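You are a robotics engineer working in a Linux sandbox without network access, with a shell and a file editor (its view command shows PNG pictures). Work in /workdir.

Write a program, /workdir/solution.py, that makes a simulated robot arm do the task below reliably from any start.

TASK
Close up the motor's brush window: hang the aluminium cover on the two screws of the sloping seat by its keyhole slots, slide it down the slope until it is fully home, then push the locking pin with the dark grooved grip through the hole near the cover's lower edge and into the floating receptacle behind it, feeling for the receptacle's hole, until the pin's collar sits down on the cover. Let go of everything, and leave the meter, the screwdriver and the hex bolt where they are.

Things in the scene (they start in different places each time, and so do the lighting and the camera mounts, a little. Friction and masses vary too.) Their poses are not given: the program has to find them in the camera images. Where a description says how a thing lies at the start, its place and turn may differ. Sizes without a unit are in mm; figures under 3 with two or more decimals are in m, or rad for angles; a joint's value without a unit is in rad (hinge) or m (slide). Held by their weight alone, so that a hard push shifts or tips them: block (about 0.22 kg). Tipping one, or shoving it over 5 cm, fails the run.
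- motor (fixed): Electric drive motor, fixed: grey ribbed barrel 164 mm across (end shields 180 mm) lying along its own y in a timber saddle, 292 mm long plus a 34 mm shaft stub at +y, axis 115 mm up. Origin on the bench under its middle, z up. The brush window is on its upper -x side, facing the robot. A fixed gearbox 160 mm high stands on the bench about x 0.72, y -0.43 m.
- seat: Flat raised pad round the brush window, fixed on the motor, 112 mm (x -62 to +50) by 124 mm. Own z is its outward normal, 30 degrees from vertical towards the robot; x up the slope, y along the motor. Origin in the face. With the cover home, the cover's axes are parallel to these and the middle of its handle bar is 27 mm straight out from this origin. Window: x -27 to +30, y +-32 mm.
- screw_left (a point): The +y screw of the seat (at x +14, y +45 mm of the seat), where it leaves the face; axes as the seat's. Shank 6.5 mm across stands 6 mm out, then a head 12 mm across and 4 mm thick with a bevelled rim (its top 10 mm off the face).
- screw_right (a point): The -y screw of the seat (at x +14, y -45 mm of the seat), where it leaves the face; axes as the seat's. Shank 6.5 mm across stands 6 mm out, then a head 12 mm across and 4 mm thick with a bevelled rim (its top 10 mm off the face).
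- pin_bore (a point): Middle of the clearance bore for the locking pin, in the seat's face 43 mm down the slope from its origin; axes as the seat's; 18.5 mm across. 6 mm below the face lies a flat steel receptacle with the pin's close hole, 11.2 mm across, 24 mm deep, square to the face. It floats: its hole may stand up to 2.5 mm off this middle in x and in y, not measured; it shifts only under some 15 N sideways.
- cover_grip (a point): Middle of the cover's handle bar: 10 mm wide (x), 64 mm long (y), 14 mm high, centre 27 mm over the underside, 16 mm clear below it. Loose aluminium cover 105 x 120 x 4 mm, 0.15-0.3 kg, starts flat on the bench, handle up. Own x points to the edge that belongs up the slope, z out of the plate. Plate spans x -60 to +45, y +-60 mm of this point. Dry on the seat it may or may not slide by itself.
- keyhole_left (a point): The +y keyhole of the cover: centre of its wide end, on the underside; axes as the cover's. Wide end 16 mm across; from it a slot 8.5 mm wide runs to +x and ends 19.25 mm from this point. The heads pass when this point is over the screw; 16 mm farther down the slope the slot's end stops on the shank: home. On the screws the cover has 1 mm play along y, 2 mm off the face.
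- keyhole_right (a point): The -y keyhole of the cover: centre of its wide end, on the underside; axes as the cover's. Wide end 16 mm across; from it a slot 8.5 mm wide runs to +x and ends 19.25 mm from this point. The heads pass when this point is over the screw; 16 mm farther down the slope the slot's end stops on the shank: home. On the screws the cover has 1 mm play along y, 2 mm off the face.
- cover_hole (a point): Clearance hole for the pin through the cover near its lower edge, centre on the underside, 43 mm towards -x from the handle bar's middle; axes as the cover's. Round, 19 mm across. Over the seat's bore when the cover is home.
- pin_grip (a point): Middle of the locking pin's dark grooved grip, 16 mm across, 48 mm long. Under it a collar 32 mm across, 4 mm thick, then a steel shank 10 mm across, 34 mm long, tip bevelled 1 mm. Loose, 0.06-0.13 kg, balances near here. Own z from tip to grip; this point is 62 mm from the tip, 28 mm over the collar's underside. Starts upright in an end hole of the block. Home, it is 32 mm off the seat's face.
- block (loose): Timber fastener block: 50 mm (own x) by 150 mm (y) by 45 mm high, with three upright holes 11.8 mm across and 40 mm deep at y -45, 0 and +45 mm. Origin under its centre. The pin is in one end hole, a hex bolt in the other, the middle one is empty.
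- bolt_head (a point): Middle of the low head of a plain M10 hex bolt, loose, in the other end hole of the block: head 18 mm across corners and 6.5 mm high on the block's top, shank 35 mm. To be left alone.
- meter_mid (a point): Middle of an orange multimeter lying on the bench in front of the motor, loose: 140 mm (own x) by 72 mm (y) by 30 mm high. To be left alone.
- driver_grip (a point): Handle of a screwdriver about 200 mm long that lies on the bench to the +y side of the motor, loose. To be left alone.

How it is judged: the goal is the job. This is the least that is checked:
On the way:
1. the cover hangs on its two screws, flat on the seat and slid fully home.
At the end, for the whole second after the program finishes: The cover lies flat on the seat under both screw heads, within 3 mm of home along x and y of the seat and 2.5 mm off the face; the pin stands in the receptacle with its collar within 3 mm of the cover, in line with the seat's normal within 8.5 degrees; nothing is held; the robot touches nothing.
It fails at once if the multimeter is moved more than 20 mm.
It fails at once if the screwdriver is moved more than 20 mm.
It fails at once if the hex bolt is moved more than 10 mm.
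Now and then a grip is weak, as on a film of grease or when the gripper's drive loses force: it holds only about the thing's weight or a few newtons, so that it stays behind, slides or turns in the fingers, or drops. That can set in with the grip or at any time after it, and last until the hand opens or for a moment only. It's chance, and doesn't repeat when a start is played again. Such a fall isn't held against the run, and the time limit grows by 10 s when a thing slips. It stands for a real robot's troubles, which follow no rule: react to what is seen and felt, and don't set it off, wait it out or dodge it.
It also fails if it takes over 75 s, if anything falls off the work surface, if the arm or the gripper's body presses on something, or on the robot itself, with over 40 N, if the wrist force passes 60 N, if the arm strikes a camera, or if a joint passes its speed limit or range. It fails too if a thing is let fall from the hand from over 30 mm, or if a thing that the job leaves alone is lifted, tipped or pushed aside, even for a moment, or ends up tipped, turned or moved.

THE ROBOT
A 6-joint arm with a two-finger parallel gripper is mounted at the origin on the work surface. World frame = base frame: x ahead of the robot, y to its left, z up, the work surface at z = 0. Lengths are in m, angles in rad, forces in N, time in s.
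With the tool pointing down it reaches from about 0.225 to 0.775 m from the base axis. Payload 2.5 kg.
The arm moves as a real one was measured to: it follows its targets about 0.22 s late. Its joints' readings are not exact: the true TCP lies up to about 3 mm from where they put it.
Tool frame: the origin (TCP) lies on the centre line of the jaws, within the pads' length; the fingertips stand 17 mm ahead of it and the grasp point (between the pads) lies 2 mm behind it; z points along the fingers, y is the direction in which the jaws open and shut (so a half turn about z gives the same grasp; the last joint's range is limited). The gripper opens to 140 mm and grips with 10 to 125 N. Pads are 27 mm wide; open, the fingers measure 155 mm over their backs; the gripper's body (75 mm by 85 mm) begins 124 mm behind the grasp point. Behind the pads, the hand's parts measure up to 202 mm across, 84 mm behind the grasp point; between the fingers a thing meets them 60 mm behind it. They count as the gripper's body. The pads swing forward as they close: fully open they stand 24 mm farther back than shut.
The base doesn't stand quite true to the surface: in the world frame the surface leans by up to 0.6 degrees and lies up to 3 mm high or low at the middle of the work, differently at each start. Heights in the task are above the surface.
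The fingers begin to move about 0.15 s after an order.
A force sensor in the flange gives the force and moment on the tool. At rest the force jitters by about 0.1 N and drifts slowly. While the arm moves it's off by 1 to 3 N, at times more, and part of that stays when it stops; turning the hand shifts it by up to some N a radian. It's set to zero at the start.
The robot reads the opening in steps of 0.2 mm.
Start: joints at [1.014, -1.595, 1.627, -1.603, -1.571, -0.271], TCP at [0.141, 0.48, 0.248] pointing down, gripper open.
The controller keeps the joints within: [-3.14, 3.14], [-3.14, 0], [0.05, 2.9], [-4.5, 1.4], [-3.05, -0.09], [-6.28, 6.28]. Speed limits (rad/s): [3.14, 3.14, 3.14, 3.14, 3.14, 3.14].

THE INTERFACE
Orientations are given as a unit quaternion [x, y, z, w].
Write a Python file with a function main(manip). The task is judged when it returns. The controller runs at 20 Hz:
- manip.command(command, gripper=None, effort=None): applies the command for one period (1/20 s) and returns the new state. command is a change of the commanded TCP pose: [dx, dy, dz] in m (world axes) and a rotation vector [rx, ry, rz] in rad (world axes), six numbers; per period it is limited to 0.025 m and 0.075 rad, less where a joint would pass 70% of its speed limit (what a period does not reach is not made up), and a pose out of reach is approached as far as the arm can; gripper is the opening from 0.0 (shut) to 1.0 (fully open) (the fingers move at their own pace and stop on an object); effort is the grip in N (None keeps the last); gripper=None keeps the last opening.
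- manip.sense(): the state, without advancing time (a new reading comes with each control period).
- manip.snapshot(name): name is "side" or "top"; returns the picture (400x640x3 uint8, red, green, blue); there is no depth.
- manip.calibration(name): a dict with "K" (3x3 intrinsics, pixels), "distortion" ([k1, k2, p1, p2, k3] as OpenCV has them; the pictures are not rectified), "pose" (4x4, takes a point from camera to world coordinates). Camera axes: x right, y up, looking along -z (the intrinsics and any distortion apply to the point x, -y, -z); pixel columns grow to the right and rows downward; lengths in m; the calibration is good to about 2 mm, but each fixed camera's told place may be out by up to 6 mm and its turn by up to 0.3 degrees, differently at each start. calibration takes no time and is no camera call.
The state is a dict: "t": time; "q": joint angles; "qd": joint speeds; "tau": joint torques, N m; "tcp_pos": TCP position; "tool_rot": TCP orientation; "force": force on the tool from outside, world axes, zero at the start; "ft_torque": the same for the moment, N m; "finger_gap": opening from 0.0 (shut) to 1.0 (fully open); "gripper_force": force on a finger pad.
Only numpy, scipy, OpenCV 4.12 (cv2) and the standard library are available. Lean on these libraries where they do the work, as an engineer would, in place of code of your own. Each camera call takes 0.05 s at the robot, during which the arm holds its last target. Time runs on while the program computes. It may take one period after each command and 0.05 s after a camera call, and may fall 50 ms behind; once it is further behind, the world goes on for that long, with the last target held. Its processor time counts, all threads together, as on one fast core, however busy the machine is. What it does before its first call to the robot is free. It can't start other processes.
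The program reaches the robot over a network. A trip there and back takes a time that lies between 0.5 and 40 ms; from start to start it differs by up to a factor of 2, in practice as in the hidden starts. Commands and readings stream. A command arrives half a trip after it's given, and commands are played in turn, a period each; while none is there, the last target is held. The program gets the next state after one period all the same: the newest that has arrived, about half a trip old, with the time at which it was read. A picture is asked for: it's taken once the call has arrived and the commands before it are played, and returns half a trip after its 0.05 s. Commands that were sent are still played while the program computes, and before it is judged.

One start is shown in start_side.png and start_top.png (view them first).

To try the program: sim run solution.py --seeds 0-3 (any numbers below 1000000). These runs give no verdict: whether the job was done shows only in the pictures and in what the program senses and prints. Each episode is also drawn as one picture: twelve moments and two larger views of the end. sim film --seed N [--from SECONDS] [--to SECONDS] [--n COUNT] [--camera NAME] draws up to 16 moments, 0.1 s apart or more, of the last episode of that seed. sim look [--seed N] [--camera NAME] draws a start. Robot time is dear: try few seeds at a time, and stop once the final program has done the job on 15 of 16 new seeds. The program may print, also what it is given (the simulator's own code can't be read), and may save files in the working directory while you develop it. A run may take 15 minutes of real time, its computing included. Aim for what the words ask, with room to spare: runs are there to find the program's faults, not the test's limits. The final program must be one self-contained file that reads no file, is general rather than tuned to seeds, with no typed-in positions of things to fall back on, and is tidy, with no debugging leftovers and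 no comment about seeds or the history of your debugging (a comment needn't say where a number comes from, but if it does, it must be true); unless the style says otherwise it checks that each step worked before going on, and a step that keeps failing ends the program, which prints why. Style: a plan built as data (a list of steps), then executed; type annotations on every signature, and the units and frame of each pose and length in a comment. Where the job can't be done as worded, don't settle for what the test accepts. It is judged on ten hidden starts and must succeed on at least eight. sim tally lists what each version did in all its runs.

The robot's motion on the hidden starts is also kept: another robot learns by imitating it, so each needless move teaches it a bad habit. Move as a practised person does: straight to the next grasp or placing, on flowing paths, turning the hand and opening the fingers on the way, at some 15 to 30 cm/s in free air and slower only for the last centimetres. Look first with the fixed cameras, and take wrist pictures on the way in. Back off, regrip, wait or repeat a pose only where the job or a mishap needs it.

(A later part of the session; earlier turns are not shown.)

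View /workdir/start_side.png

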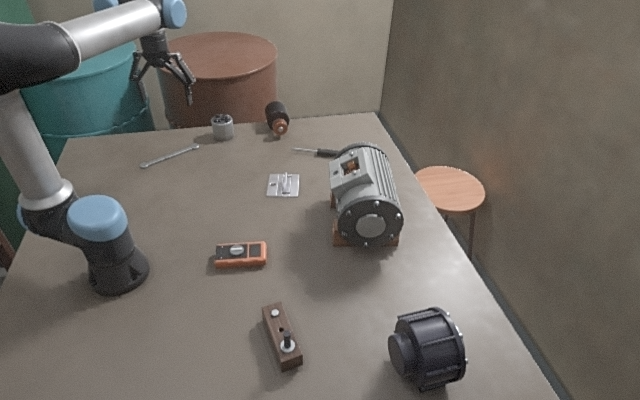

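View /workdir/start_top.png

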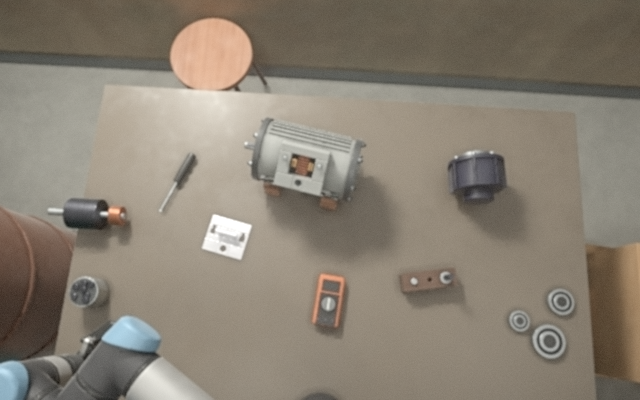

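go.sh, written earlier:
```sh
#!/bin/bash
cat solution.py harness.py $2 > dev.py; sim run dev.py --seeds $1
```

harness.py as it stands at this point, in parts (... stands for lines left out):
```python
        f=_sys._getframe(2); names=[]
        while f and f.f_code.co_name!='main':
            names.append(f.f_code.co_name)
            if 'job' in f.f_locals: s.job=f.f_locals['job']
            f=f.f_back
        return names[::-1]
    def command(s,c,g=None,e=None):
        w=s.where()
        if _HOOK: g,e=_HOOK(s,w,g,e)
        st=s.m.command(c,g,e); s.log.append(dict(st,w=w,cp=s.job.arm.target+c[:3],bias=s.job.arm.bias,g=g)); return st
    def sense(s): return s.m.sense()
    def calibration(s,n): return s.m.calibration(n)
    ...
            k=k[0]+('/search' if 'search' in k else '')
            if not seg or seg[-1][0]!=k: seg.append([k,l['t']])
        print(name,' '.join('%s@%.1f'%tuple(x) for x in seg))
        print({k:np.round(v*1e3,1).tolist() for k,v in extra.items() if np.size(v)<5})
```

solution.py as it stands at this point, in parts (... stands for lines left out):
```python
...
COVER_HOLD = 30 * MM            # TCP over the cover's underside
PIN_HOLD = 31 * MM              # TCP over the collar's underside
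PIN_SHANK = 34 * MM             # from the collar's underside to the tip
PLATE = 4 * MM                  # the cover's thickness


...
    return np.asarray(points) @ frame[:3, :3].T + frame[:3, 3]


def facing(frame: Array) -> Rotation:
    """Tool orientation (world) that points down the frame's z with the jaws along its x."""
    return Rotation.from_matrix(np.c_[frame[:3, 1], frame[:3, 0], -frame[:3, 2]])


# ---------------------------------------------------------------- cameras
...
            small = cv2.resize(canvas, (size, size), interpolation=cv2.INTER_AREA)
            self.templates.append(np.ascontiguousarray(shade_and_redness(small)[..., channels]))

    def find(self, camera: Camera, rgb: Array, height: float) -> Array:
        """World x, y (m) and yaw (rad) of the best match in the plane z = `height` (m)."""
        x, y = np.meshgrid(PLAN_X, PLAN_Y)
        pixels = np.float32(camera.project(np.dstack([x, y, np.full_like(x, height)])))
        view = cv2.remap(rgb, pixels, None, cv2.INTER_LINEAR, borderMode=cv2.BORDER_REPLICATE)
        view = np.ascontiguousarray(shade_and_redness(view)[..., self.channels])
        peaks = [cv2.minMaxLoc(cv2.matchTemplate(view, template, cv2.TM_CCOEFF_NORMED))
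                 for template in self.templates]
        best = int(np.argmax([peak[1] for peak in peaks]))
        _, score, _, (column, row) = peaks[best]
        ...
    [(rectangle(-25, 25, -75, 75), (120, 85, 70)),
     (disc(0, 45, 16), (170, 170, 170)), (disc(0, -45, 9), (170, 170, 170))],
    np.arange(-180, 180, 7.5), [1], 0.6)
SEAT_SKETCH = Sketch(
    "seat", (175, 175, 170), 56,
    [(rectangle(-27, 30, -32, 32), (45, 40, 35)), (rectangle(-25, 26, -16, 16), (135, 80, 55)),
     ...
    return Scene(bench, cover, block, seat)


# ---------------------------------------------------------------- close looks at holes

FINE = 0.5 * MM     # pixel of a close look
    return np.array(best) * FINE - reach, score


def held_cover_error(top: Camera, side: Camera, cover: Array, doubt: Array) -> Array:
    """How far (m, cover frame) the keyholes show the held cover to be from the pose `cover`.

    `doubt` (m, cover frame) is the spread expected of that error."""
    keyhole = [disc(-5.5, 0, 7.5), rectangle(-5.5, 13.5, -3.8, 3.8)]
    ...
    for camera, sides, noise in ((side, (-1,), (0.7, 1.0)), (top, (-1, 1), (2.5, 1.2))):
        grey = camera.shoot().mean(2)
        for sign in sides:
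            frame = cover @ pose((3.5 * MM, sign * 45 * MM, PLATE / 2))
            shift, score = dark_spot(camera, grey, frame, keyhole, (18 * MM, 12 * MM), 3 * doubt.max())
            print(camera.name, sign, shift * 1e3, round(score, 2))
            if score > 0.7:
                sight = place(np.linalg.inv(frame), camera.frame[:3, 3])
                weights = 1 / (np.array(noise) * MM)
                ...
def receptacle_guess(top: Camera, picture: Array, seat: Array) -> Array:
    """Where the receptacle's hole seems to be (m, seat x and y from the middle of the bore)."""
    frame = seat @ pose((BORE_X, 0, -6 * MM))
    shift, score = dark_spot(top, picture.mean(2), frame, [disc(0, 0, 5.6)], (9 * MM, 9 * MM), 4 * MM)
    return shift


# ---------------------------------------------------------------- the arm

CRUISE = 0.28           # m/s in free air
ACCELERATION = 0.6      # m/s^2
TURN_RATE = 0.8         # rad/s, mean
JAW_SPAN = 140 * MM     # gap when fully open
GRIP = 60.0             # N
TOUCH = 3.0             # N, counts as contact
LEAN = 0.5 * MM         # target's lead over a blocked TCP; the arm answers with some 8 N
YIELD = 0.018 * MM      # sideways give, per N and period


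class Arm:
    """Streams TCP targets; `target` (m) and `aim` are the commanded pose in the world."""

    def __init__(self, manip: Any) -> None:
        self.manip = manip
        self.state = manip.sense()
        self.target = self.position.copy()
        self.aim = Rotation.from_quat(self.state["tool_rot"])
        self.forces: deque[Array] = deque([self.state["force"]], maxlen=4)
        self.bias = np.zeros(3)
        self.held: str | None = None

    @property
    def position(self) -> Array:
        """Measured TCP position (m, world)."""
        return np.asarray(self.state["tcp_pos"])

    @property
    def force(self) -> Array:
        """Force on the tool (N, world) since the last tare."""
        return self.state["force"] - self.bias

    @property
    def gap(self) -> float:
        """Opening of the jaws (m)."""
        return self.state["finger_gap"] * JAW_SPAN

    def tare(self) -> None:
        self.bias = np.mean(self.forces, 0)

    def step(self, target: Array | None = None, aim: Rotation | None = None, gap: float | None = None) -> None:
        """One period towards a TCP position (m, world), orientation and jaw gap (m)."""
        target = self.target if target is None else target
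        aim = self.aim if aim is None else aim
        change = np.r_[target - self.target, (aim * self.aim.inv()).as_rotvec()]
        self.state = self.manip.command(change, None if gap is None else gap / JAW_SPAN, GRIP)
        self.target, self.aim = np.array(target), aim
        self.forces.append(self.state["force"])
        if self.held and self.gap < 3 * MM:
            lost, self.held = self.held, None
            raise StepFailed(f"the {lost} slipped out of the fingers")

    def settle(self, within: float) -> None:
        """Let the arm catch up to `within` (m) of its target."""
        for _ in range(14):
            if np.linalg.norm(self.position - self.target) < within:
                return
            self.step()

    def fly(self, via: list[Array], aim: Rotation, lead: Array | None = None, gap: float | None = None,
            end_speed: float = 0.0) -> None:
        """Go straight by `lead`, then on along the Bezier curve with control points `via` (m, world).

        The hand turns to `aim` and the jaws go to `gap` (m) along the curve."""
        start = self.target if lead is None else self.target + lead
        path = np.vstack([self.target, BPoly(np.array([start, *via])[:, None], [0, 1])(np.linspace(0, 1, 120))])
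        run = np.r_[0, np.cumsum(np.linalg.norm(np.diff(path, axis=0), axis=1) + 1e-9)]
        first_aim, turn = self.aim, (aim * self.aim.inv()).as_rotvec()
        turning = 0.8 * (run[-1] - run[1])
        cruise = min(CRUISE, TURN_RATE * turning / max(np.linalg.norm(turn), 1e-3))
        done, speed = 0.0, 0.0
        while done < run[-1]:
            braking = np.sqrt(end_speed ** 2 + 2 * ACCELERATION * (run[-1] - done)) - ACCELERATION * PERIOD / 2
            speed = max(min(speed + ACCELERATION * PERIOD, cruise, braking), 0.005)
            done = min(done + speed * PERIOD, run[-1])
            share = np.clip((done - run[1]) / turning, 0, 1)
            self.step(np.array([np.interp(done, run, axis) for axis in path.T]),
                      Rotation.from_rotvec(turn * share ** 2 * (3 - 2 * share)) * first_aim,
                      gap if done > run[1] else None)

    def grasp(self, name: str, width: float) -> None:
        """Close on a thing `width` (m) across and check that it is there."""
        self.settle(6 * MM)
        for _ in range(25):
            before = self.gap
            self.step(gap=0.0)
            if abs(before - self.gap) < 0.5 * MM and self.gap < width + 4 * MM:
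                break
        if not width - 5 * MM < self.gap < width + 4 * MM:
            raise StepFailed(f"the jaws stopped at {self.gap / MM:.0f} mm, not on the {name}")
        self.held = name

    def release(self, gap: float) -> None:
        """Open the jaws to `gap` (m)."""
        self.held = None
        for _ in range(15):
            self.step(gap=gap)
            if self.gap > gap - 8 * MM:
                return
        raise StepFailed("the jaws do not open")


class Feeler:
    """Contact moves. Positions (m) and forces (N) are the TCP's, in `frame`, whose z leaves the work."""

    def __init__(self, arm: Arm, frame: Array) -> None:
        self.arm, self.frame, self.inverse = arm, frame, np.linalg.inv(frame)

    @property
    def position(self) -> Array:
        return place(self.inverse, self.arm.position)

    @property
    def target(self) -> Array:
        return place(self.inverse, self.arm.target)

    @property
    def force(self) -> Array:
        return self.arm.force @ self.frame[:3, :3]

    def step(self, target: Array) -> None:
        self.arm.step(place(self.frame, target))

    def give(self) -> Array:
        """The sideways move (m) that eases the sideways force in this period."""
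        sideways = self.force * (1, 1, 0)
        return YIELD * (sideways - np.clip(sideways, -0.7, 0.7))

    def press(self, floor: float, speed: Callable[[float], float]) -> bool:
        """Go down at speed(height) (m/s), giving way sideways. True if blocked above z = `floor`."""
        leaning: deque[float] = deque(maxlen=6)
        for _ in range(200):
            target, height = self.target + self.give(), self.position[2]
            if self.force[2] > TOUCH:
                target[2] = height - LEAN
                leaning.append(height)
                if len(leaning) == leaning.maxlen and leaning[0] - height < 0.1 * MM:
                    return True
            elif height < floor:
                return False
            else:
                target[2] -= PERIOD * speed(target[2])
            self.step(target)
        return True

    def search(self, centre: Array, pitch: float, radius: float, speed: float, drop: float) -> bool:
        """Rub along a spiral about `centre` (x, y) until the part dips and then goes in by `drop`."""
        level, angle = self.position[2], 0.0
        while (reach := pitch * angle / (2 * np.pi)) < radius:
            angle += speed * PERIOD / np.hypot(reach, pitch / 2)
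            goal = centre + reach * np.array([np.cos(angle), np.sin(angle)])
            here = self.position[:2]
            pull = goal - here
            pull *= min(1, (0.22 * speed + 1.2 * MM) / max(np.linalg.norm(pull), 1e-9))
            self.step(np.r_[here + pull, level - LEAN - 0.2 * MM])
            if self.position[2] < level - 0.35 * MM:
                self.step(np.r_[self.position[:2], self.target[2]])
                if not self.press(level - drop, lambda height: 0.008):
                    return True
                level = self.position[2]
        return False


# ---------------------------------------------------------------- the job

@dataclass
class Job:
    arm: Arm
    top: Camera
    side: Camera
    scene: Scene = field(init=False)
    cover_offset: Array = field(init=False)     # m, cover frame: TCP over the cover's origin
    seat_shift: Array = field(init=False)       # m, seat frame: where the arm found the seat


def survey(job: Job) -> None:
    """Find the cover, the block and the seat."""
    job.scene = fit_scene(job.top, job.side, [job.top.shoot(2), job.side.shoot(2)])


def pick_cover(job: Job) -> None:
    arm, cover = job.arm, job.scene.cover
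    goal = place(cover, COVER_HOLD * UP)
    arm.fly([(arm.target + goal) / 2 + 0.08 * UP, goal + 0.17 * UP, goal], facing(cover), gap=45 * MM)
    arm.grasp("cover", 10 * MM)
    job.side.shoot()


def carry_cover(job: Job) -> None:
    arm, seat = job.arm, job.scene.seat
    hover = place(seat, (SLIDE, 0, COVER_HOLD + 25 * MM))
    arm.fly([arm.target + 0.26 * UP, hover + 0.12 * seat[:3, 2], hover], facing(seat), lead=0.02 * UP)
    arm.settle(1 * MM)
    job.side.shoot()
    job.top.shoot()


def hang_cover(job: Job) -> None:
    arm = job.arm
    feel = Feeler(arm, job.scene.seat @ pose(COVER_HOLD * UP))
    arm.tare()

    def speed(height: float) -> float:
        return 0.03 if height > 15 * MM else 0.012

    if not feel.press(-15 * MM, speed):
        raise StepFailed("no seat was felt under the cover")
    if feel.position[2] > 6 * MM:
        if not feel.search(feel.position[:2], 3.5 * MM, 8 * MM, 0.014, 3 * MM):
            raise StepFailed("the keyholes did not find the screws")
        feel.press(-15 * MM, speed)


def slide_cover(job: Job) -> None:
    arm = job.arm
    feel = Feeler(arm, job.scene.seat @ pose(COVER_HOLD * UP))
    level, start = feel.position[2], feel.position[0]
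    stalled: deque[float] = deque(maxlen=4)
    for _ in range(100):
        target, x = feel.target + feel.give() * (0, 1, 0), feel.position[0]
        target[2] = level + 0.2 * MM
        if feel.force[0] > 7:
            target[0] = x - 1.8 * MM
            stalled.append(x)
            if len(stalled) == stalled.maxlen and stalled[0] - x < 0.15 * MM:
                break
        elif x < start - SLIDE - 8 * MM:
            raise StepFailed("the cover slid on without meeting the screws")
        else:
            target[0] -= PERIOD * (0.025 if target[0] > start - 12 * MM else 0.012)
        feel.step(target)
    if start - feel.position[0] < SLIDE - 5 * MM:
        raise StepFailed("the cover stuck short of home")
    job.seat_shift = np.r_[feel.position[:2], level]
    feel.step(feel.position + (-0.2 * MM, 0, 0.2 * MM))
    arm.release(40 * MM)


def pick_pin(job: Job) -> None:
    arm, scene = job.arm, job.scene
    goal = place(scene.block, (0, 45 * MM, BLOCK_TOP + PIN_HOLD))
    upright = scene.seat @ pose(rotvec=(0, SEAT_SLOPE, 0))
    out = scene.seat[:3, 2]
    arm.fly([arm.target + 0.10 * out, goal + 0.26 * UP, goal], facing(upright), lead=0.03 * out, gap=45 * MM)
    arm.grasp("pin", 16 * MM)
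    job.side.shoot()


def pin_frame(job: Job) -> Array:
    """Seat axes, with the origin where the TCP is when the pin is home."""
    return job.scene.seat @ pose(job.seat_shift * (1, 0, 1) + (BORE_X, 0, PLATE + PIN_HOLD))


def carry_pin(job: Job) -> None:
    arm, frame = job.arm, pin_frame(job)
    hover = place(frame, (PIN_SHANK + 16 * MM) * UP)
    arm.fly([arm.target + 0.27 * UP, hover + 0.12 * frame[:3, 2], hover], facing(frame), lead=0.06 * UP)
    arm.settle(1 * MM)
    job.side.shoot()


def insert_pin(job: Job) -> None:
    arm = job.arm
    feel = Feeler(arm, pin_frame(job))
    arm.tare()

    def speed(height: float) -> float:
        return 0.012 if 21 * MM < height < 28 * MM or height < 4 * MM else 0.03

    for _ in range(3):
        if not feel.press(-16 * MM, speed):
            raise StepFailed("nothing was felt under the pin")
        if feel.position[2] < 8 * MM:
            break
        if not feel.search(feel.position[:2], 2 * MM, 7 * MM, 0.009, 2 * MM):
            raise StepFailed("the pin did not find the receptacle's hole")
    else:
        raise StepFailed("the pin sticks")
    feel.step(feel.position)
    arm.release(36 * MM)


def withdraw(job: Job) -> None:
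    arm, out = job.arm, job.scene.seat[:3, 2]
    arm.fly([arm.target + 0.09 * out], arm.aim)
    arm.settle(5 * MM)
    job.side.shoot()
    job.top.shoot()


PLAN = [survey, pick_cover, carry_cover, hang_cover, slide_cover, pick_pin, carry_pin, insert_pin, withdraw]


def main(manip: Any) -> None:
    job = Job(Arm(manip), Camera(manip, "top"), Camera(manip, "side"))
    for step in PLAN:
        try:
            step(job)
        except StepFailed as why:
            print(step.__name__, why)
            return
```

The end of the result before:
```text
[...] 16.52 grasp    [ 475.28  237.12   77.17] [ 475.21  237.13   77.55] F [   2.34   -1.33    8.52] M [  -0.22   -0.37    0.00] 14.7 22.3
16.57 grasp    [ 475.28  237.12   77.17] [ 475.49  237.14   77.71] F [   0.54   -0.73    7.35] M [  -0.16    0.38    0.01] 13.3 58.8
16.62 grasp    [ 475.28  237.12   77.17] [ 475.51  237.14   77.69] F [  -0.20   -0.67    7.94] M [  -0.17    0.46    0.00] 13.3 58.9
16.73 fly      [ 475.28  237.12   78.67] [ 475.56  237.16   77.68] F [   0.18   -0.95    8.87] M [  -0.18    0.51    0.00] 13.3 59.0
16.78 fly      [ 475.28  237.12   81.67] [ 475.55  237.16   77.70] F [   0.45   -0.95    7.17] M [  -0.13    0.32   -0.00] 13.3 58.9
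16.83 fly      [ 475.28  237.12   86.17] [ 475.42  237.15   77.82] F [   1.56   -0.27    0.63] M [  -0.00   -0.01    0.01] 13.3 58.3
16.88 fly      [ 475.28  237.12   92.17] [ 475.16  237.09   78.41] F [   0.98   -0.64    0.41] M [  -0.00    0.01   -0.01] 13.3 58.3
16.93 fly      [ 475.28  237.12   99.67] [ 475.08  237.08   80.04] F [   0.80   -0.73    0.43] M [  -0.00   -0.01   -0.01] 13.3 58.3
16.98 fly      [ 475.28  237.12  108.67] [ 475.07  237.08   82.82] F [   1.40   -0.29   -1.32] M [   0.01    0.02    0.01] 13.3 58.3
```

```bash
cd /workdir; python3 - <<'E'
s=open('solution.py').read()
head=s[:s.index('# ---------------------------------------------------------------- the arm')]
head=head.replace('''            print(camera.name, sign, shift * 1e3, round(score, 2))
''','')
head=head.replace('''def facing(frame: Array) -> Rotation:
    """Tool orientation (world) that points down the frame's z with the jaws along its x."""
    return Rotation.from_matrix(np.c_[frame[:3, 1], frame[:3, 0], -frame[:3, 2]])
''','''def hand_pose(position: Sequence[float], tilt: float = 0.0) -> Array:
    """Tool pose in a thing's frame: TCP at `position` (m), jaws along x, pointing down z but for a
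    `tilt` (rad) about x."""
    return pose(position, (tilt, 0, 0)) @ pose(rotvec=np.array([1, 1, 0]) * np.pi / np.sqrt(2))


def turn_of(frame: Array) -> Rotation:
    """The orientation of a pose."""
    return Rotation.from_matrix(frame[:3, :3])


def least_turn(now: Rotation, choices: Sequence[Array]) -> Array:
    """Of some poses, the one that takes the least turn from the orientation `now`."""
    return min(choices, key=lambda choice: (turn_of(choice) * now.inv()).magnitude())


HALF_TURN = pose(rotvec=np.pi * UP)
''')
head=head.replace('''SEAT_SKETCH = Sketch(''','''PIN_SKETCH = Sketch(    # lying down, with own +y to the grip's end and the origin in the grip's middle
    "pin", BENCH_RGB, 64,
    [(rectangle(-8, 8, -24, 24), (55, 55, 58)), (rectangle(-16, 16, -28, -24), (150, 150, 150)),
     (rectangle(-5, 5, -62, -28), (150, 150, 150))],
    np.arange(-180, 180, 7.5), [0, 1], 0.45)
SEAT_SKETCH = Sketch(''')
head=head.replace('''# ---------------------------------------------------------------- close looks''','''def refit_cover(top: Camera, picture: Array, bench: Array) -> Array:
    """Pose of the cover, lying anywhere on the bench."""
    spot, grey = COVER_SKETCH.find(top, picture, PLATE), picture.mean(2)
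    for reach in (3, 2, 1.5):
        edges = trace(top, grey, on_bench(bench, spot), COVER_OUTLINE, reach)
        if len(edges.points) < len(COVER_OUTLINE) / 2:
            raise StepFailed("the cover does not lie flat and clear on the bench")
        spot = least_squares(lambda guess: edges.misfit(on_bench(bench, guess)), spot, x_scale="jac").x
    return on_bench(bench, spot)


def pin_in_block(top: Camera, picture: Array, block: Array) -> bool:
    """Whether the grey collar still hides the timber round the pin's hole."""
    redness = shade_and_redness(picture)[..., 1]
    collar, timber = (np.median(sample(redness, top.project(place(block, ring(0, y, 47, 11, False)[:, :3]))))
                      for y in (45, 0))
    bolt = sample(redness, top.project(place(block, [(0, -45 * MM, 50 * MM)])))[0]
    return bool(collar < (timber + bolt) / 2)


def pin_on_bench(top: Camera, picture: Array, first_picture: Array, scene: Scene) -> Array:
    """Pose of the fallen pin (origin under its collar, x level), from what is new in the picture."""
    change = cv2.GaussianBlur(shade_and_redness(picture)[..., 0] - shade_and_redness(first_picture)[..., 0],
                              (0, 0), 1)
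    fresh = cv2.dilate(np.uint8(change - np.median(change) < -0.2), np.ones((31, 31), np.uint8))
    for frame, half in ((scene.seat, 75), (scene.block @ pose((0, 45 * MM, BLOCK_TOP)), 22)):
        corners = np.c_[rectangle(-half, half, -half, half) * MM, np.zeros(4)]
        cv2.fillConvexPoly(fresh, np.int32(top.project(place(frame, corners))), 0)
    spot = PIN_SKETCH.find(top, picture, 12 * MM, fresh)
    lying = pose(12 * MM * UP, (-np.pi / 2 - PIN_DROOP, 0, 0)) @ pose(-28 * MM * UP)
    return on_bench(scene.bench, spot) @ lying


def pin_on_seat(side: Camera, seat: Array) -> bool:
    """Whether the dark grip stands out against the cover, over the bore."""
    grey = side.shoot().mean(2)
    axis = np.linspace((BORE_X, 0, 14 * MM), (BORE_X, 0, 32 * MM), 10)
    grip, beside = (np.median(sample(grey, side.project(place(seat, axis + shift))))
                    for shift in ((0, 0, 0), (0, -50 * MM, -20 * MM)))
    return bool(grip < 0.85 * beside)


# ---------------------------------------------------------------- close looks''')
head=head.replace('''    def find(self, camera: Camera, rgb: Array, height: float) -> Array:
        """World x, y (m) and yaw (rad) of the best match in the plane z = `height` (m)."""''','''    def find(self, camera: Camera, rgb: Array, height: float, allowed: Array | None = None) -> Array:
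        """World x, y (m) and yaw (rad) of the best match in the plane z = `height` (m).

        `allowed` marks the picture's pixels on which the match may be centred."""''')
head=head.replace('''        peaks = [cv2.minMaxLoc(cv2.matchTemplate(view, template, cv2.TM_CCOEFF_NORMED))
''','''        if allowed is not None:
            allowed = cv2.remap(allowed, pixels, None, cv2.INTER_NEAREST)[self.half:-self.half, self.half:-self.half]
        peaks = [cv2.minMaxLoc(cv2.matchTemplate(view, template, cv2.TM_CCOEFF_NORMED), allowed)
''')
head=head.replace('''PLATE = 4 * MM ''','''PIN_DROOP = np.arctan(8 / 48)   # a fallen pin rests on its collar's rim and its grip's end
PLATE = 4 * MM ''')
head=head.replace('''    shift, score = dark_spot(top, picture.mean(2), frame, [disc(0, 0, 5.6)], (9 * MM, 9 * MM), 4 * MM)
    return shift
''','''    shift, _ = dark_spot(top, picture.mean(2), frame, [disc(0, 0, 5.6)], (9 * MM, 9 * MM), 4 * MM)
    return np.clip(shift, -2.5 * MM, 2.5 * MM)
''')
head=head.replace('''def held_cover_error(top: Camera, side: Camera, cover: Array, doubt: Array) -> Array:
    """How far (m, cover frame) the keyholes show the held cover to be from the pose `cover`.
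''','''def held_cover_error(top: Camera, side: Camera, cover: Callable[[], Array], doubt: Array) -> Array:
    """How far (m, cover frame) the keyholes show the held cover to be from the pose that `cover` gives.
''').replace("frame = cover @ pose((3.5","frame = cover() @ pose((3.5")
body='''# ---------------------------------------------------------------- the arm

CRUISE = 0.28           # m/s in free air
ACCELERATION = 0.6      # m/s^2
TURN_RATE = 0.8         # rad/s, mean
LAG = 0.22              # s
JAW_SPAN = 140 * MM     # gap when fully open
JAW_READY = 45 * MM     # gap on the way to a grasp
GRIP = 60.0             # N
BUMP = 25.0             # N, ends a move through free air
TOUCH = 3.0             # N, counts as contact
CREEP = 0.011           # m/s where contact is expected
LEAN = 0.5 * MM         # target's lead over a blocked TCP; the arm answers with some 10 N
YIELD = 0.025 * MM      # sideways give, per N and period
LIFT_OFF = 25 * MM      # lifted less than this, a thing can be put straight back


class Arm:
    """Streams TCP targets; `target` (m) and `aim` are the commanded pose in the world."""

    def __init__(self, manip: Any) -> None:
        self.manip = manip
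        self.state = manip.sense()
        self.target = self.position.copy()
        self.aim = Rotation.from_quat(self.state["tool_rot"])
        self.start = self.frame()
        self.forces: deque[Array] = deque([self.state["force"]], maxlen=4)
        self.bias = np.zeros(3)
        self.held: str | None = None
        self.grasped_at = self.target   # m, world
        self.slipped = False            # the held thing may have moved in the fingers

    @property
    def position(self) -> Array:
        """Measured TCP position (m, world)."""
        return np.asarray(self.state["tcp_pos"])

    @property
    def force(self) -> Array:
        """Force on the tool (N, world) since the last tare."""
        return self.state["force"] - self.bias

    @property
    def gap(self) -> float:
        """Opening of the jaws (m)."""
        return self.state["finger_gap"] * JAW_SPAN

    @property
    def weak(self) -> bool:
        """Whether the pads press on the held thing with much less than was ordered."""
        return self.held is not None and self.state["gripper_force"] < 0.75 * GRIP

    def frame(self) -> Array:
        """The tool's newest measured pose in the world."""
        state = self.manip.sense()
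        return pose(state["tcp_pos"], Rotation.from_quat(state["tool_rot"]).as_rotvec())

    def tare(self) -> None:
        self.bias = np.mean(self.forces, 0)

    def step(self, target: Array | None = None, aim: Rotation | None = None, gap: float | None = None) -> None:
        """One period towards a TCP position (m, world), an orientation (world) and a jaw gap (m)."""
        move = np.zeros(3) if target is None else target - self.target
        move *= min(1, 0.024 / max(np.linalg.norm(move), 1e-9))
        aim = self.aim if aim is None else aim
        self.state = self.manip.command(np.r_[move, (aim * self.aim.inv()).as_rotvec()],
                                        None if gap is None else gap / JAW_SPAN, GRIP)
        self.target, self.aim = self.target + move, aim
        self.forces.append(self.state["force"])
        self.slipped |= self.weak
        if self.held and self.gap < 3 * MM:
            lost, self.held = self.held, None
            raise StepFailed(f"the {lost} slipped out of the fingers")

    def halt(self) -> None:
        """Take the target back to where the TCP is."""
        here = self.position.copy()
        while np.linalg.norm(here - self.target) > 1e-6:
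            self.step(here)

    def settle(self, within: float) -> None:
        """Let the arm catch up to `within` (m) of its target."""
        for _ in range(14):
            if np.linalg.norm(self.position - self.target) < within:
                return
            self.step()

    def fly(self, goal: Array, via: Sequence[Array] = (), lead: Array | None = None,
            gap: float | None = None, end_speed: float = 0.0) -> None:
        """Go to the tool pose `goal`: straight by `lead`, then along a Bezier curve drawn by `via` (m, world).

        The hand turns, and the jaws go to `gap` (m), along the curve. With a thing that may stick out
        of the fingers the move ends 20 mm short."""
        start = self.target if lead is None else self.target + lead
        curve = BPoly(np.array([start, *via, goal[:3, 3]])[:, None], [0, 1])
        path = np.vstack([self.target, curve(np.linspace(0, 1, 120))])
        run = np.r_[0, np.cumsum(np.linalg.norm(np.diff(path, axis=0), axis=1) + 1e-9)]
        first_aim, turn = self.aim, (turn_of(goal) * self.aim.inv()).as_rotvec()
        turning = 0.8 * (run[-1] - run[1])
        cruise = min(CRUISE, TURN_RATE * turning / max(np.linalg.norm(turn), 1e-9))
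        done, speed, end = 0.0, 0.0, run[-1]
        while done < end:
            braking = np.sqrt(end_speed ** 2 + 2 * ACCELERATION * (end - done)) - ACCELERATION * PERIOD / 2
            speed = max(min(speed + ACCELERATION * PERIOD, cruise, braking), 0.005)
            done = min(done + speed * PERIOD, end)
            share = np.clip((done - run[1]) / turning, 0, 1)
            self.step(np.array([np.interp(done, run, axis) for axis in path.T]),
                      Rotation.from_rotvec(turn * share ** 2 * (3 - 2 * share)) * first_aim,
                      gap if done > run[1] else None)
            if np.linalg.norm(self.state["force"]) > BUMP:
                self.halt()
                raise StepFailed("the hand bumped into something")
            if self.weak and np.linalg.norm(self.position - self.grasped_at) < LIFT_OFF:
                self.halt()
                raise StepFailed(f"the grip on the {self.held} is weak")
            if self.held and self.slipped:
                end, end_speed = run[-1] - 20 * MM, 0.0

    def close(self, name: str, width: float) -> None:
        """Close on a thing `width` (m) across and check that it is there."""
        for period in range(25):
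            before = self.gap
            self.step(gap=0.0)
            if period > 3 and abs(before - self.gap) < 0.5 * MM and self.gap < width + 4 * MM:
                break
        if not width - 5 * MM < self.gap < width + 4 * MM:
            raise StepFailed(f"the jaws stopped at {self.gap / MM:.0f} mm, not on the {name}")
        self.held = name

    def grasp(self, name: str, width: float) -> None:
        """Close on a thing `width` (m) across as the hand arrives."""
        self.settle(6 * MM)
        self.close(name, width)
        self.grasped_at, self.slipped = self.target, False

    def regrip(self) -> None:
        """Open a little and close again on the held thing, which has to be resting on something."""
        name, width = self.held, self.gap
        self.release(width + 7 * MM)
        self.close(name, width)

    def release(self, gap: float) -> None:
        """Open the jaws to `gap` (m)."""
        self.held, enough = None, (self.gap + gap) / 2 - 1 * MM
        for _ in range(20):
            self.step(gap=gap)
            if self.gap > enough:
                return
        raise StepFailed("the jaws do not open")


class Feeler:
    """Contact moves. Positions (m) and forces (N) are the TCP's, in `frame`, whose z leaves the work."""

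    def __init__(self, arm: Arm, frame: Array, regrips: int = 2) -> None:
        self.arm, self.frame, self.inverse = arm, frame, np.linalg.inv(frame)
        self.regrips = regrips
        self.resting = False    # the held thing has touched down

    @property
    def position(self) -> Array:
        return place(self.inverse, self.arm.position)

    @property
    def target(self) -> Array:
        return place(self.inverse, self.arm.target)

    @property
    def force(self) -> Array:
        return self.arm.force @ self.frame[:3, :3]

    def step(self, target: Array) -> None:
        """One period towards `target`; a weak grip is renewed once the thing has touched down."""
        self.resting |= bool(self.force[2] > TOUCH)
        if self.arm.weak and self.resting and self.regrips:
            self.regrips -= 1
            self.arm.halt()
            self.arm.regrip()
        else:
            self.arm.step(place(self.frame, target))

    def give(self) -> Array:
        """The sideways move that eases the sideways force in this period."""
        sideways = self.force * (1, 1, 0)
        return YIELD * (sideways - np.clip(sideways, -0.8, 0.8))

    def press(self, floor: float, seated: float = np.inf, fast: float = CREEP,
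              slow: Sequence[tuple[float, float]] = (), over: Array | None = None) -> bool:
        """Go down, giving way sideways. True if blocked above z = `floor`.

        The speed is `fast` (m/s) except in the `slow` ranges of z. The TCP first drifts `over` a point
        (x, y). Blocked above z = `seated`, it leans on for as long as a bevel may be guiding the part."""
        drift = np.zeros(3) if over is None else np.r_[over - self.target[:2], 0]
        leaning: list[float] = []
        for _ in range(400):
            nudge = np.clip(drift, -1 * MM, 1 * MM)
            drift -= nudge
            target, height = self.target + self.give() + nudge, self.position[2]
            if self.force[2] > TOUCH:
                target[2] = height - LEAN
                leaning.append(height)
                patience = 3 if height < seated else 14 if np.hypot(*self.force[:2]) > 1.5 else 6
                if len(leaning) > patience and leaning[-1 - patience] - height < 0.02 * MM * patience:
                    return True
            elif height < floor:
                return False
            else:
                careful = any(target[2] < high and height > low for low, high in slow)
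                target[2] -= PERIOD * (CREEP if careful else fast)
            self.step(target)
        raise StepFailed("the push neither ends nor gets on")

    def search(self, pitch: float, radius: float, speed: float, drop: float) -> bool:
        """Rub along a spiral from here, at `speed` (m/s), until the part dips and goes in by `drop`."""
        centre, level, angle = self.position[:2], self.position[2], 0.0
        while (reach := pitch * angle / (2 * np.pi)) < radius:
            angle += speed * PERIOD / np.hypot(reach, pitch / 2)
            here = self.position
            pull = centre + reach * np.array([np.cos(angle), np.sin(angle)]) - here[:2]
            pull *= min(1, (LAG * speed + 1 * MM) / max(np.linalg.norm(pull), 1e-9))
            level = max(level, here[2] - 0.1 * MM)
            self.step(np.r_[here[:2] + pull, level - LEAN])
            if self.position[2] < level - 0.3 * MM:
                self.step(np.r_[self.position[:2], self.target[2]])
                if not self.press(level - drop, seated=-np.inf):
                    return True
                level = self.position[2]
        return False

    def shove(self, way: int, limit: float, level: float, force: float, slow_from: float) -> bool:
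        """Move along x (`way` is 1 or -1) at z = `level`. True if stopped by `force` (N) before x = `limit`.

        The move slows down when the target passes x = `slow_from`."""
        stalled: list[float] = []
        for _ in range(150):
            target, x = self.target + self.give() * (0, 1, 0), self.position[0]
            target[2] = level
            if -way * self.force[0] > force:
                target[0] = x + way * 0.25 * MM * force
                stalled.append(x)
                if len(stalled) > 3 and way * (x - stalled[-4]) < 0.15 * MM:
                    return True
            elif way * (x - limit) > 0:
                return False
            else:
                target[0] += way * PERIOD * (CREEP if way * (target[0] - slow_from) > 0 else 0.03)
            self.step(target)
        raise StepFailed("the slide neither ends nor gets on")

    def captive(self) -> bool:
        """Whether the held part is stopped both ways along x, as it is in a close hole."""
        x, _, z = self.position
        stopped = all(self.shove(way, x + way * 2.2 * MM, z + 0.2 * MM, 5, x - way * 0.1) for way in (1, -1))
        self.step(np.array([x, self.target[1], z]))
        self.arm.settle(0.6 * MM)
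        return stopped

    def lift(self, height: float, over: Array) -> bool:
        """Go back `over` a point (x, y) and up to z = `height`. False if the part is caught."""
        self.resting = False
        self.arm.halt()
        for target in np.linspace(self.target + 0.5 * MM * UP, np.r_[over, self.target[2] + 0.5 * MM], 30):
            if np.linalg.norm(self.force) > 15:
                break
            self.step(target)
        while self.target[2] < height:
            if self.force[2] < -8:
                self.arm.halt()
                return False
            self.arm.step(place(self.frame, self.target + self.give() + 1.5 * CREEP * PERIOD * UP))
        return True


# ---------------------------------------------------------------- the job

COVER_HOVER = 25 * MM           # the cover's underside over the face, for the look at it
PIN_HOVER = PIN_SHANK + 22 * MM     # the pin over its home, where the descent begins
FALLEN_TILT = np.radians(65)    # between the tool and a pin taken from the bench


@dataclass
class Job:
    """What the steps share."""
    arm: Arm
    top: Camera
    side: Camera
    scene: Scene = field(init=False)
    first_picture: Array = field(init=False)
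    cover_grip: Array = field(init=False)   # tool pose in the cover's frame
    cover_home: Array = field(init=False)   # world pose: seat axes, at the TCP's place with the cover home
    pin: Array = field(init=False)          # world pose of the loose pin, origin under its collar
    pin_grip: Array = field(init=False)     # tool pose in the pin's frame
    pin_home: Array = field(init=False)     # world pose: seat axes, at the TCP's place with the pin home
    hole: Array = field(init=False)         # m, seat x and y: first try for the receptacle's hole
    seat_shift: Array = field(init=False)   # m, seat frame: the seat as felt, less the seat as seen
    sure_of_depth: bool = True              # the seat's height was felt through a grip that had not slipped


def survey(job: Job) -> None:
    """Find the cover, the block and the seat."""
    job.first_picture = job.top.shoot(2)
    job.scene = fit_scene(job.top, job.side, [job.first_picture, job.side.shoot(2)])
    job.hole = receptacle_guess(job.top, job.first_picture, job.scene.seat)
    job.pin = job.scene.block @ pose((0, 45 * MM, BLOCK_TOP))
    yaw = np.arctan2(job.scene.seat[1, 0], job.scene.seat[0, 0])
    job.pin[:3, :3] = on_bench(job.scene.bench, np.array([0, 0, yaw]))[:3, :3]


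def reach(arm: Arm, goal: Array, leaving: Array | None = None) -> None:
    """Bring the open hand down on the tool pose `goal`; `leaving` (world) is the way out of the last work."""
    point = goal[:3, 3]
    if np.linalg.norm((point - arm.target)[:2]) < 15 * MM:
        arm.fly(goal)
    elif leaving is None:
        arm.fly(goal, [(arm.target + point) / 2 + 0.08 * UP, point + 0.17 * UP], gap=JAW_READY)
    else:
        arm.fly(goal, [arm.target + 0.10 * leaving, point + 0.26 * UP], 0.03 * leaving, JAW_READY)


def pick_cover(job: Job) -> None:
    """Take the cover by its handle."""
    arm, cover = job.arm, job.scene.cover
    goal = cover @ hand_pose(COVER_HOLD * UP)
    goal = least_turn(arm.aim, [goal, goal @ HALF_TURN])
    job.cover_grip = np.linalg.inv(cover) @ goal
    job.cover_home = job.scene.seat @ pose(COVER_HOLD * UP)
    reach(arm, goal)
    arm.grasp("cover", 10 * MM)


def carry_cover(job: Job) -> None:
    """Bring the keyholes over the screws."""
    arm, seat = job.arm, job.scene.seat
    goal = seat @ pose((SLIDE, 0, COVER_HOVER)) @ job.cover_grip
    arm.fly(goal, [arm.target + 0.26 * UP, goal[:3, 3] + 0.12 * seat[:3, 2]], 0.02 * UP)


def hang_cover(job: Job) -> None:
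    """See how the cover sits in the hand, and lower it over the screws' heads onto the face."""
    arm = job.arm
    arm.settle(2.5 * MM)
    doubt = np.array([3, 3, 6] if arm.slipped else [3, 2, 3]) * MM
    error = held_cover_error(job.top, job.side, lambda: arm.frame() @ np.linalg.inv(job.cover_grip), doubt)
    job.cover_home = job.scene.seat @ pose(COVER_HOLD * UP - error)
    feel, keyholes = Feeler(arm, job.cover_home), np.array([SLIDE, 0])
    arm.tare()
    heads = [(-np.inf, np.inf if arm.slipped else 14 * MM)]
    if not feel.press(-20 * MM, 5 * MM, 0.04, heads, keyholes):
        raise StepFailed("no seat was felt under the cover")
    if feel.position[2] > 5 * MM:
        # After a slip the height does not tell the heads from the face; the slide will.
        if not feel.search(3.5 * MM, 8 * MM, 0.014, 3 * MM):
            if not arm.slipped:
                raise StepFailed("the keyholes did not find the screws")
            feel.lift(-np.inf, keyholes)
        feel.press(-20 * MM)


def slide_cover(job: Job) -> None:
    """Slide the cover down the slope until the slots' ends stop it, and let go."""
    arm = job.arm
    feel = Feeler(arm, job.cover_home)
    feel.resting = True
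    level = feel.position[2]
    if not feel.shove(-1, -9 * MM, level + 0.2 * MM, 7, 4 * MM):
        raise StepFailed("the cover slid on without meeting the screws")
    if feel.position[0] > 7 * MM:
        raise StepFailed("the cover stuck short of home")
    # The arm and the pads spring back by this much when the push ends.
    home = np.r_[feel.position[:2] + (0.8 * MM, 0), level]
    job.sure_of_depth = not arm.slipped
    felt = place(np.linalg.inv(job.scene.seat), place(job.cover_home, home)) - COVER_HOLD * UP
    job.seat_shift = felt * (1, 0, job.sure_of_depth)
    feel.step(home + (-0.5 * MM, 0, 0.6 * MM))
    arm.release(40 * MM)


def pick_pin(job: Job) -> None:
    """Take the pin by its grip, with the jaws as they will stand on the seat."""
    arm, seat = job.arm, job.scene.seat
    # The cameras are off by about as much here as they were at the seat.
    pin = pose(job.seat_shift[0] * np.cross(seat[:3, 1], UP)) @ job.pin
    fallen = pin[2, 2] < 0.5
    grip = hand_pose((0, -12 * MM, 33 * MM), FALLEN_TILT) if fallen else hand_pose(PIN_HOLD * UP)
    goal = least_turn(arm.aim, [pin @ grip, pin @ grip @ HALF_TURN])
    job.pin_grip = np.linalg.inv(pin) @ goal
    at_seat = np.linalg.norm(arm.target - seat[:3, 3]) < 0.1
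    reach(arm, pose(12 * MM * UP * fallen) @ goal, seat[:3, 2] if at_seat else None)
    if fallen:
        feel = Feeler(arm, pose(goal[:3, 3]))
        arm.settle(2 * MM)
        arm.tare()
        if not feel.press(-15 * MM):
            raise StepFailed("no bench was felt beside the pin")
        feel.step(feel.position + 2.5 * MM * UP)
    arm.grasp("pin", 16 * MM)
    job.sure_of_depth &= not fallen


def carry_pin(job: Job) -> None:
    """Draw the pin straight up, and bring it in line with the bore."""
    arm, seat = job.arm, job.scene.seat
    bore = seat @ pose(job.seat_shift + (BORE_X, 0, PLATE))
    home = least_turn(arm.aim, [bore @ job.pin_grip, bore @ HALF_TURN @ job.pin_grip])
    job.pin_home = pose(home[:3, 3] - seat[:3, 3]) @ seat
    goal = pose(seat[:3, :3] @ np.r_[job.hole, PIN_HOVER]) @ home
    arm.fly(goal, [arm.target + 0.27 * UP, goal[:3, 3] + 0.12 * seat[:3, 2]], 0.06 * UP, end_speed=0.04)


def insert_pin(job: Job) -> None:
    """Feel for the receptacle's hole, push until the collar sits on the cover, and let go."""
    arm = job.arm
    feel = Feeler(arm, job.pin_home)
    arm.tare()
    for floor in (PIN_SHANK + 6 * MM, -20 * MM, -20 * MM, -20 * MM, -20 * MM):
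        sure = job.sure_of_depth and not arm.slipped
        slow = [(20 * MM, 29 * MM), (-np.inf, 4 * MM)] if sure else [(-np.inf, np.inf)]
        if not feel.press(floor, 8 * MM, 0.035, slow, job.hole if floor > 0 else None):
            if floor < 0:
                raise StepFailed("nothing was felt under the pin")
            arm.tare()
            continue
        # After a slip the height alone does not tell the collar on the cover from the tip on the steel.
        sure = job.sure_of_depth and not arm.slipped
        if feel.position[2] < 6 * MM or (not sure and feel.captive() and feel.press(-20 * MM)):
            feel.step(feel.position)
            arm.release(36 * MM)
            return
        feel.press(-20 * MM)
        if not feel.search(2 * MM, 7 * MM, 0.009, 2 * MM):
            raise StepFailed("the pin did not find the receptacle's hole")
    raise StepFailed("the pin sticks")


def withdraw(job: Job) -> None:
    """Draw the hand off the pin, and see that the pin has stayed."""
    arm, seat = job.arm, job.scene.seat
    arm.fly(pose(arm.target + 0.08 * seat[:3, 2], arm.aim.as_rotvec()))
    arm.settle(8 * MM)
    if not pin_on_seat(job.side, seat):
        raise StepFailed("the pin is not to be seen on the seat")


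# ---------------------------------------------------------------- recoveries
# Each puts a mishap right as far as it has to, and returns the step to go on with.

Action = Callable[[Job], None]


def stand_clear(arm: Arm) -> None:
    """Take the empty hand back to its start, out of the cameras' way."""
    arm.release(max(arm.gap, JAW_READY))
    back = -arm.aim.apply(UP)
    arm.fly(arm.start, [arm.target + 0.06 * back + 0.15 * UP, arm.start[:3, 3] + 0.1 * UP], 0.05 * back)
    arm.settle(2 * MM)


def put_back(arm: Arm) -> bool:
    """If the hand is still just over its last grasp, set down what it holds and open it."""
    away = arm.position - arm.grasped_at
    if np.hypot(*away[:2]) > 10 * MM or away[2] > (2 if arm.held else 1) * LIFT_OFF:
        return False
    if arm.held:
        arm.step()
        arm.settle(1.5 * MM)
        arm.tare()
        Feeler(arm, pose(arm.grasped_at), regrips=0).press(1.5 * MM, fast=0.02, over=np.zeros(2))
    arm.release(30 * MM)
    arm.grasped_at = np.full(3, np.inf)
    return True


def regain_on_seat(arm: Arm, spot: Array, name: str, width: float) -> bool:
    """Try to take a thing (`width` in m) that slid out over the seat, with the TCP at the origin of `spot`."""
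    feel = Feeler(arm, spot)
    if np.hypot(*feel.position[:2]) > 20 * MM or feel.position[2] > 45 * MM:
        return False
    arm.release(36 * MM)
    arm.tare()
    feel.press(2 * MM, over=np.zeros(2))
    try:
        arm.grasp(name, width)
    except StepFailed:
        return False
    arm.slipped = True
    return True


def recover_cover(job: Job) -> Action:
    arm, keyholes = job.arm, np.array([SLIDE, 0])
    if put_back(arm):
        return pick_cover
    if arm.held:
        feel = Feeler(arm, job.cover_home)
        if np.linalg.norm(feel.position) > 0.06:
            raise StepFailed("the way to the seat is blocked")
        if feel.lift(COVER_HOVER, keyholes):
            return hang_cover
        feel.press(-20 * MM)
        return slide_cover
    if regain_on_seat(arm, job.cover_home @ pose((SLIDE / 2, 0, 0)), "cover", 10 * MM):
        Feeler(arm, job.cover_home).press(-20 * MM)
        return slide_cover
    stand_clear(arm)
    job.scene.cover = refit_cover(job.top, job.top.shoot(2), job.scene.bench)
    return pick_cover


def recover_pin(job: Job) -> Action:
    arm = job.arm
    if put_back(arm):
        return pick_pin
    if arm.held:
        feel = Feeler(arm, job.pin_home)
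        if np.linalg.norm(feel.position) > 0.1:
            raise StepFailed("the way to the seat is blocked")
        job.hole = -job.hole
        feel.lift(PIN_SHANK + 12 * MM, feel.position[:2])
        return insert_pin
    if hasattr(job, "pin_home") and regain_on_seat(arm, job.pin_home @ pose(15 * MM * UP), "pin", 16 * MM):
        job.hole = Feeler(arm, job.pin_home).target[:2]
        return insert_pin
    stand_clear(arm)
    picture = job.top.shoot(2)
    if not pin_in_block(job.top, picture, job.scene.block):
        job.pin = pin_on_bench(job.top, picture, job.first_picture, job.scene)
    return pick_pin


def look_again(job: Job) -> Action:
    return survey


# ---------------------------------------------------------------- the plan

@dataclass(frozen=True)
class Step:
    action: Action
    recover: Callable[[Job], Action]
    tries: int


PLAN = [
    Step(survey, look_again, 2),
    Step(pick_cover, recover_cover, 3),
    Step(carry_cover, recover_cover, 5),
    Step(hang_cover, recover_cover, 3),
    Step(slide_cover, recover_cover, 3),
    Step(pick_pin, recover_pin, 3),
    Step(carry_pin, recover_pin, 5),
    Step(insert_pin, recover_pin, 3),
    Step(withdraw, recover_pin, 2),
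]


def execute(plan: list[Step], job: Job) -> None:
    """Run the steps in turn; after a failure, recover and go on from the step that the recovery names."""
    actions = [step.action for step in plan]
    failures = [0] * len(plan)
    index, recovering = 0, False
    while index < len(plan):
        step = plan[index]
        try:
            if recovering:
                index, recovering = actions.index(step.recover(job)), False
            else:
                step.action(job)
                index += 1
        except StepFailed as why:
            failures[index] += 1
            recovering = True
            print(f"{step.action.__name__}: {why}")
            if failures[index] >= step.tries:
                print(f"Giving up: {step.action.__name__} keeps failing.")
                return
    print("Done: the cover is home and the pin is in.")


def main(manip: Any) -> None:
    execute(PLAN, Job(Arm(manip), Camera(manip, "top"), Camera(manip, "side")))
'''
open('solution.py','w').write(head+body)
h=open('harness.py').read()
h=h.replace("        print({k:","""        ev=[];wk=False
        for l in p.log:
            w=l['held'] is not None and l['gripper_force']<45
            if w!=wk: ev.append('%s%s@%.2f'%('WEAK ' if w else 'end ',l['w'][1] if w else '',l['t'])+(' %.0fN'%l['gripper_force'])); wk=w
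        F=[np.linalg.norm(l['force']) for l in p.log]; i=int(np.argmax(F))
        print(ev,'peak %.0f at %.1f'%(F[i],p.log[i]['t']))
        print({k:""").replace("bias=s.job.arm.bias,","bias=s.job.arm.bias,held=s.job.arm.held,")
h=h.replace("if 'job' in f.f_locals","if isinstance(f.f_locals.get('job'),Job)").replace("for k,v in extra.items() if np.size(v)<5","for k,v in extra.items() if np.size(v) in(2,3)")
open('harness.py','w').write(h)
E
mkdir -p old; mv runs/* old/; ./go.sh 4-9
```

```text
seed 4: ran (21.95 s, 0.54 s of it while the program computed)
  peaks (forces smoothed over 0.04 s; joint_speed as a share of its limit): {'wrist_N': 29.66, 'joint_speed': 0.3}
  printed:
    Done: the cover is home and the pin is in.
    runs/223613_06610749.pkl pick_cover@0.8 carry_cover@4.9 hang_cover@7.2 slide_cover@9.6 pick_pin@11.3 carry_pin@14.1 insert_pin@16.2 withdraw@19.8
    [] peak 32 at 19.3
    {'hole': [1.5, 0.5], 'seat_shift': [5.2, 0.0, -1.9]}
seed 5: ran (22.51 s, 0.55 s of it while the program computed)
  peaks (forces smoothed over 0.04 s; joint_speed as a share of its limit): {'wrist_N': 30.26, 'joint_speed': 0.28}
  printed:
    Done: the cover is home and the pin is in.
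    runs/223613_06631294.pkl pick_cover@0.9 carry_cover@3.4 hang_cover@6.0 slide_cover@8.2 pick_pin@9.7 carry_pin@12.3 insert_pin@14.3 insert_pin/search@16.2 insert_pin@18.7 withdraw@20.3
    [] peak 35 at 19.9
    {'hole': [0.5, -0.5], 'seat_shift': [1.6, 0.0, -0.9]}
seed 6: ran (20.51 s, 0.75 s of it while the program computed)
  peaks (forces smoothed over 0.04 s; joint_speed as a share of its limit): {'wrist_N': 27.03, 'joint_speed': 0.26}
  printed:
    Done: the cover is home and the pin is in.
    runs/223614_06371260.pkl pick_cover@1.1 carry_cover@3.9 hang_cover@6.2 slide_cover@8.5 pick_pin@10.2 carry_pin@13.0 insert_pin@15.1 withdraw@18.3
    [] peak 31 at 17.9
    {'hole': [0.0, -0.5], 'seat_shift': [3.0, -0.0, -1.7]}
seed 7: ran (29.95 s, 0.78 s of it while the program computed)
  peaks (forces smoothed over 0.04 s; joint_speed as a share of its limit): {'wrist_N': 30.44, 'joint_speed': 0.42}
  printed:
    withdraw: the pin is not to be seen on the seat
    withdraw: the pin is not to be seen (best match 0.26)
    Giving up: withdraw keeps failing.
    runs/223632_06570694.pkl pick_cover@0.8 carry_cover@5.1 hang_cover@7.6 slide_cover@9.8 pick_pin@11.4 carry_pin@14.4 insert_pin@16.7 insert_pin/search@19.1 insert_pin@22.0 withdraw@23.8 recover_pin@24.7
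    [] peak 36 at 18.6
    {'hole': [1.0, -1.0], 'seat_shift': [4.9, 0.0, 0.4]}
seed 8: ran (23.1 s, 0.39 s of it while the program computed)
  peaks (forces smoothed over 0.04 s; joint_speed as a share of its limit): {'wrist_N': 26.82, 'joint_speed': 0.29}
  printed:
    Done: the cover is home and the pin is in.
    runs/223672_06361319.pkl pick_cover@0.7 carry_cover@3.2 hang_cover@5.8 slide_cover@8.1 pick_pin@9.8 carry_pin@12.7 insert_pin@14.9 insert_pin/search@16.9 insert_pin@19.3 withdraw@20.9
    [] peak 27 at 20.5
    {'hole': [0.5, 0.0], 'seat_shift': [2.5, -0.0, -0.7]}
seed 9: ran (23.17 s, 0.86 s of it while the program computed)
  peaks (forces smoothed over 0.04 s; joint_speed as a share of its limit): {'wrist_N': 25.52, 'joint_speed': 0.43}
  printed:
    Done: the cover is home and the pin is in.
    runs/223669_06511282.pkl pick_cover@1.2 carry_cover@3.8 hang_cover@6.5 slide_cover@8.6 pick_pin@10.3 carry_pin@13.0 insert_pin@15.1 insert_pin/search@17.3 insert_pin@19.3 withdraw@21.0
    [] peak 31 at 20.5
    {'hole': [0.5, 0.5], 'seat_shift': [-0.1, -0.0, 2.5]}
seed 4 drawn, picture: /workdir/pics/film_24_4.png
seed 5 drawn, picture: /workdir/pics/film_24_5.png
seed 6 drawn, picture: /workdir/pics/film_24_6.png
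seed 7 drawn, picture: /workdir/pics/film_24_7.png
seed 8 drawn, picture: /workdir/pics/film_24_8.png
seed 9 drawn, picture: /workdir/pics/film_24_9.png
6 run
```

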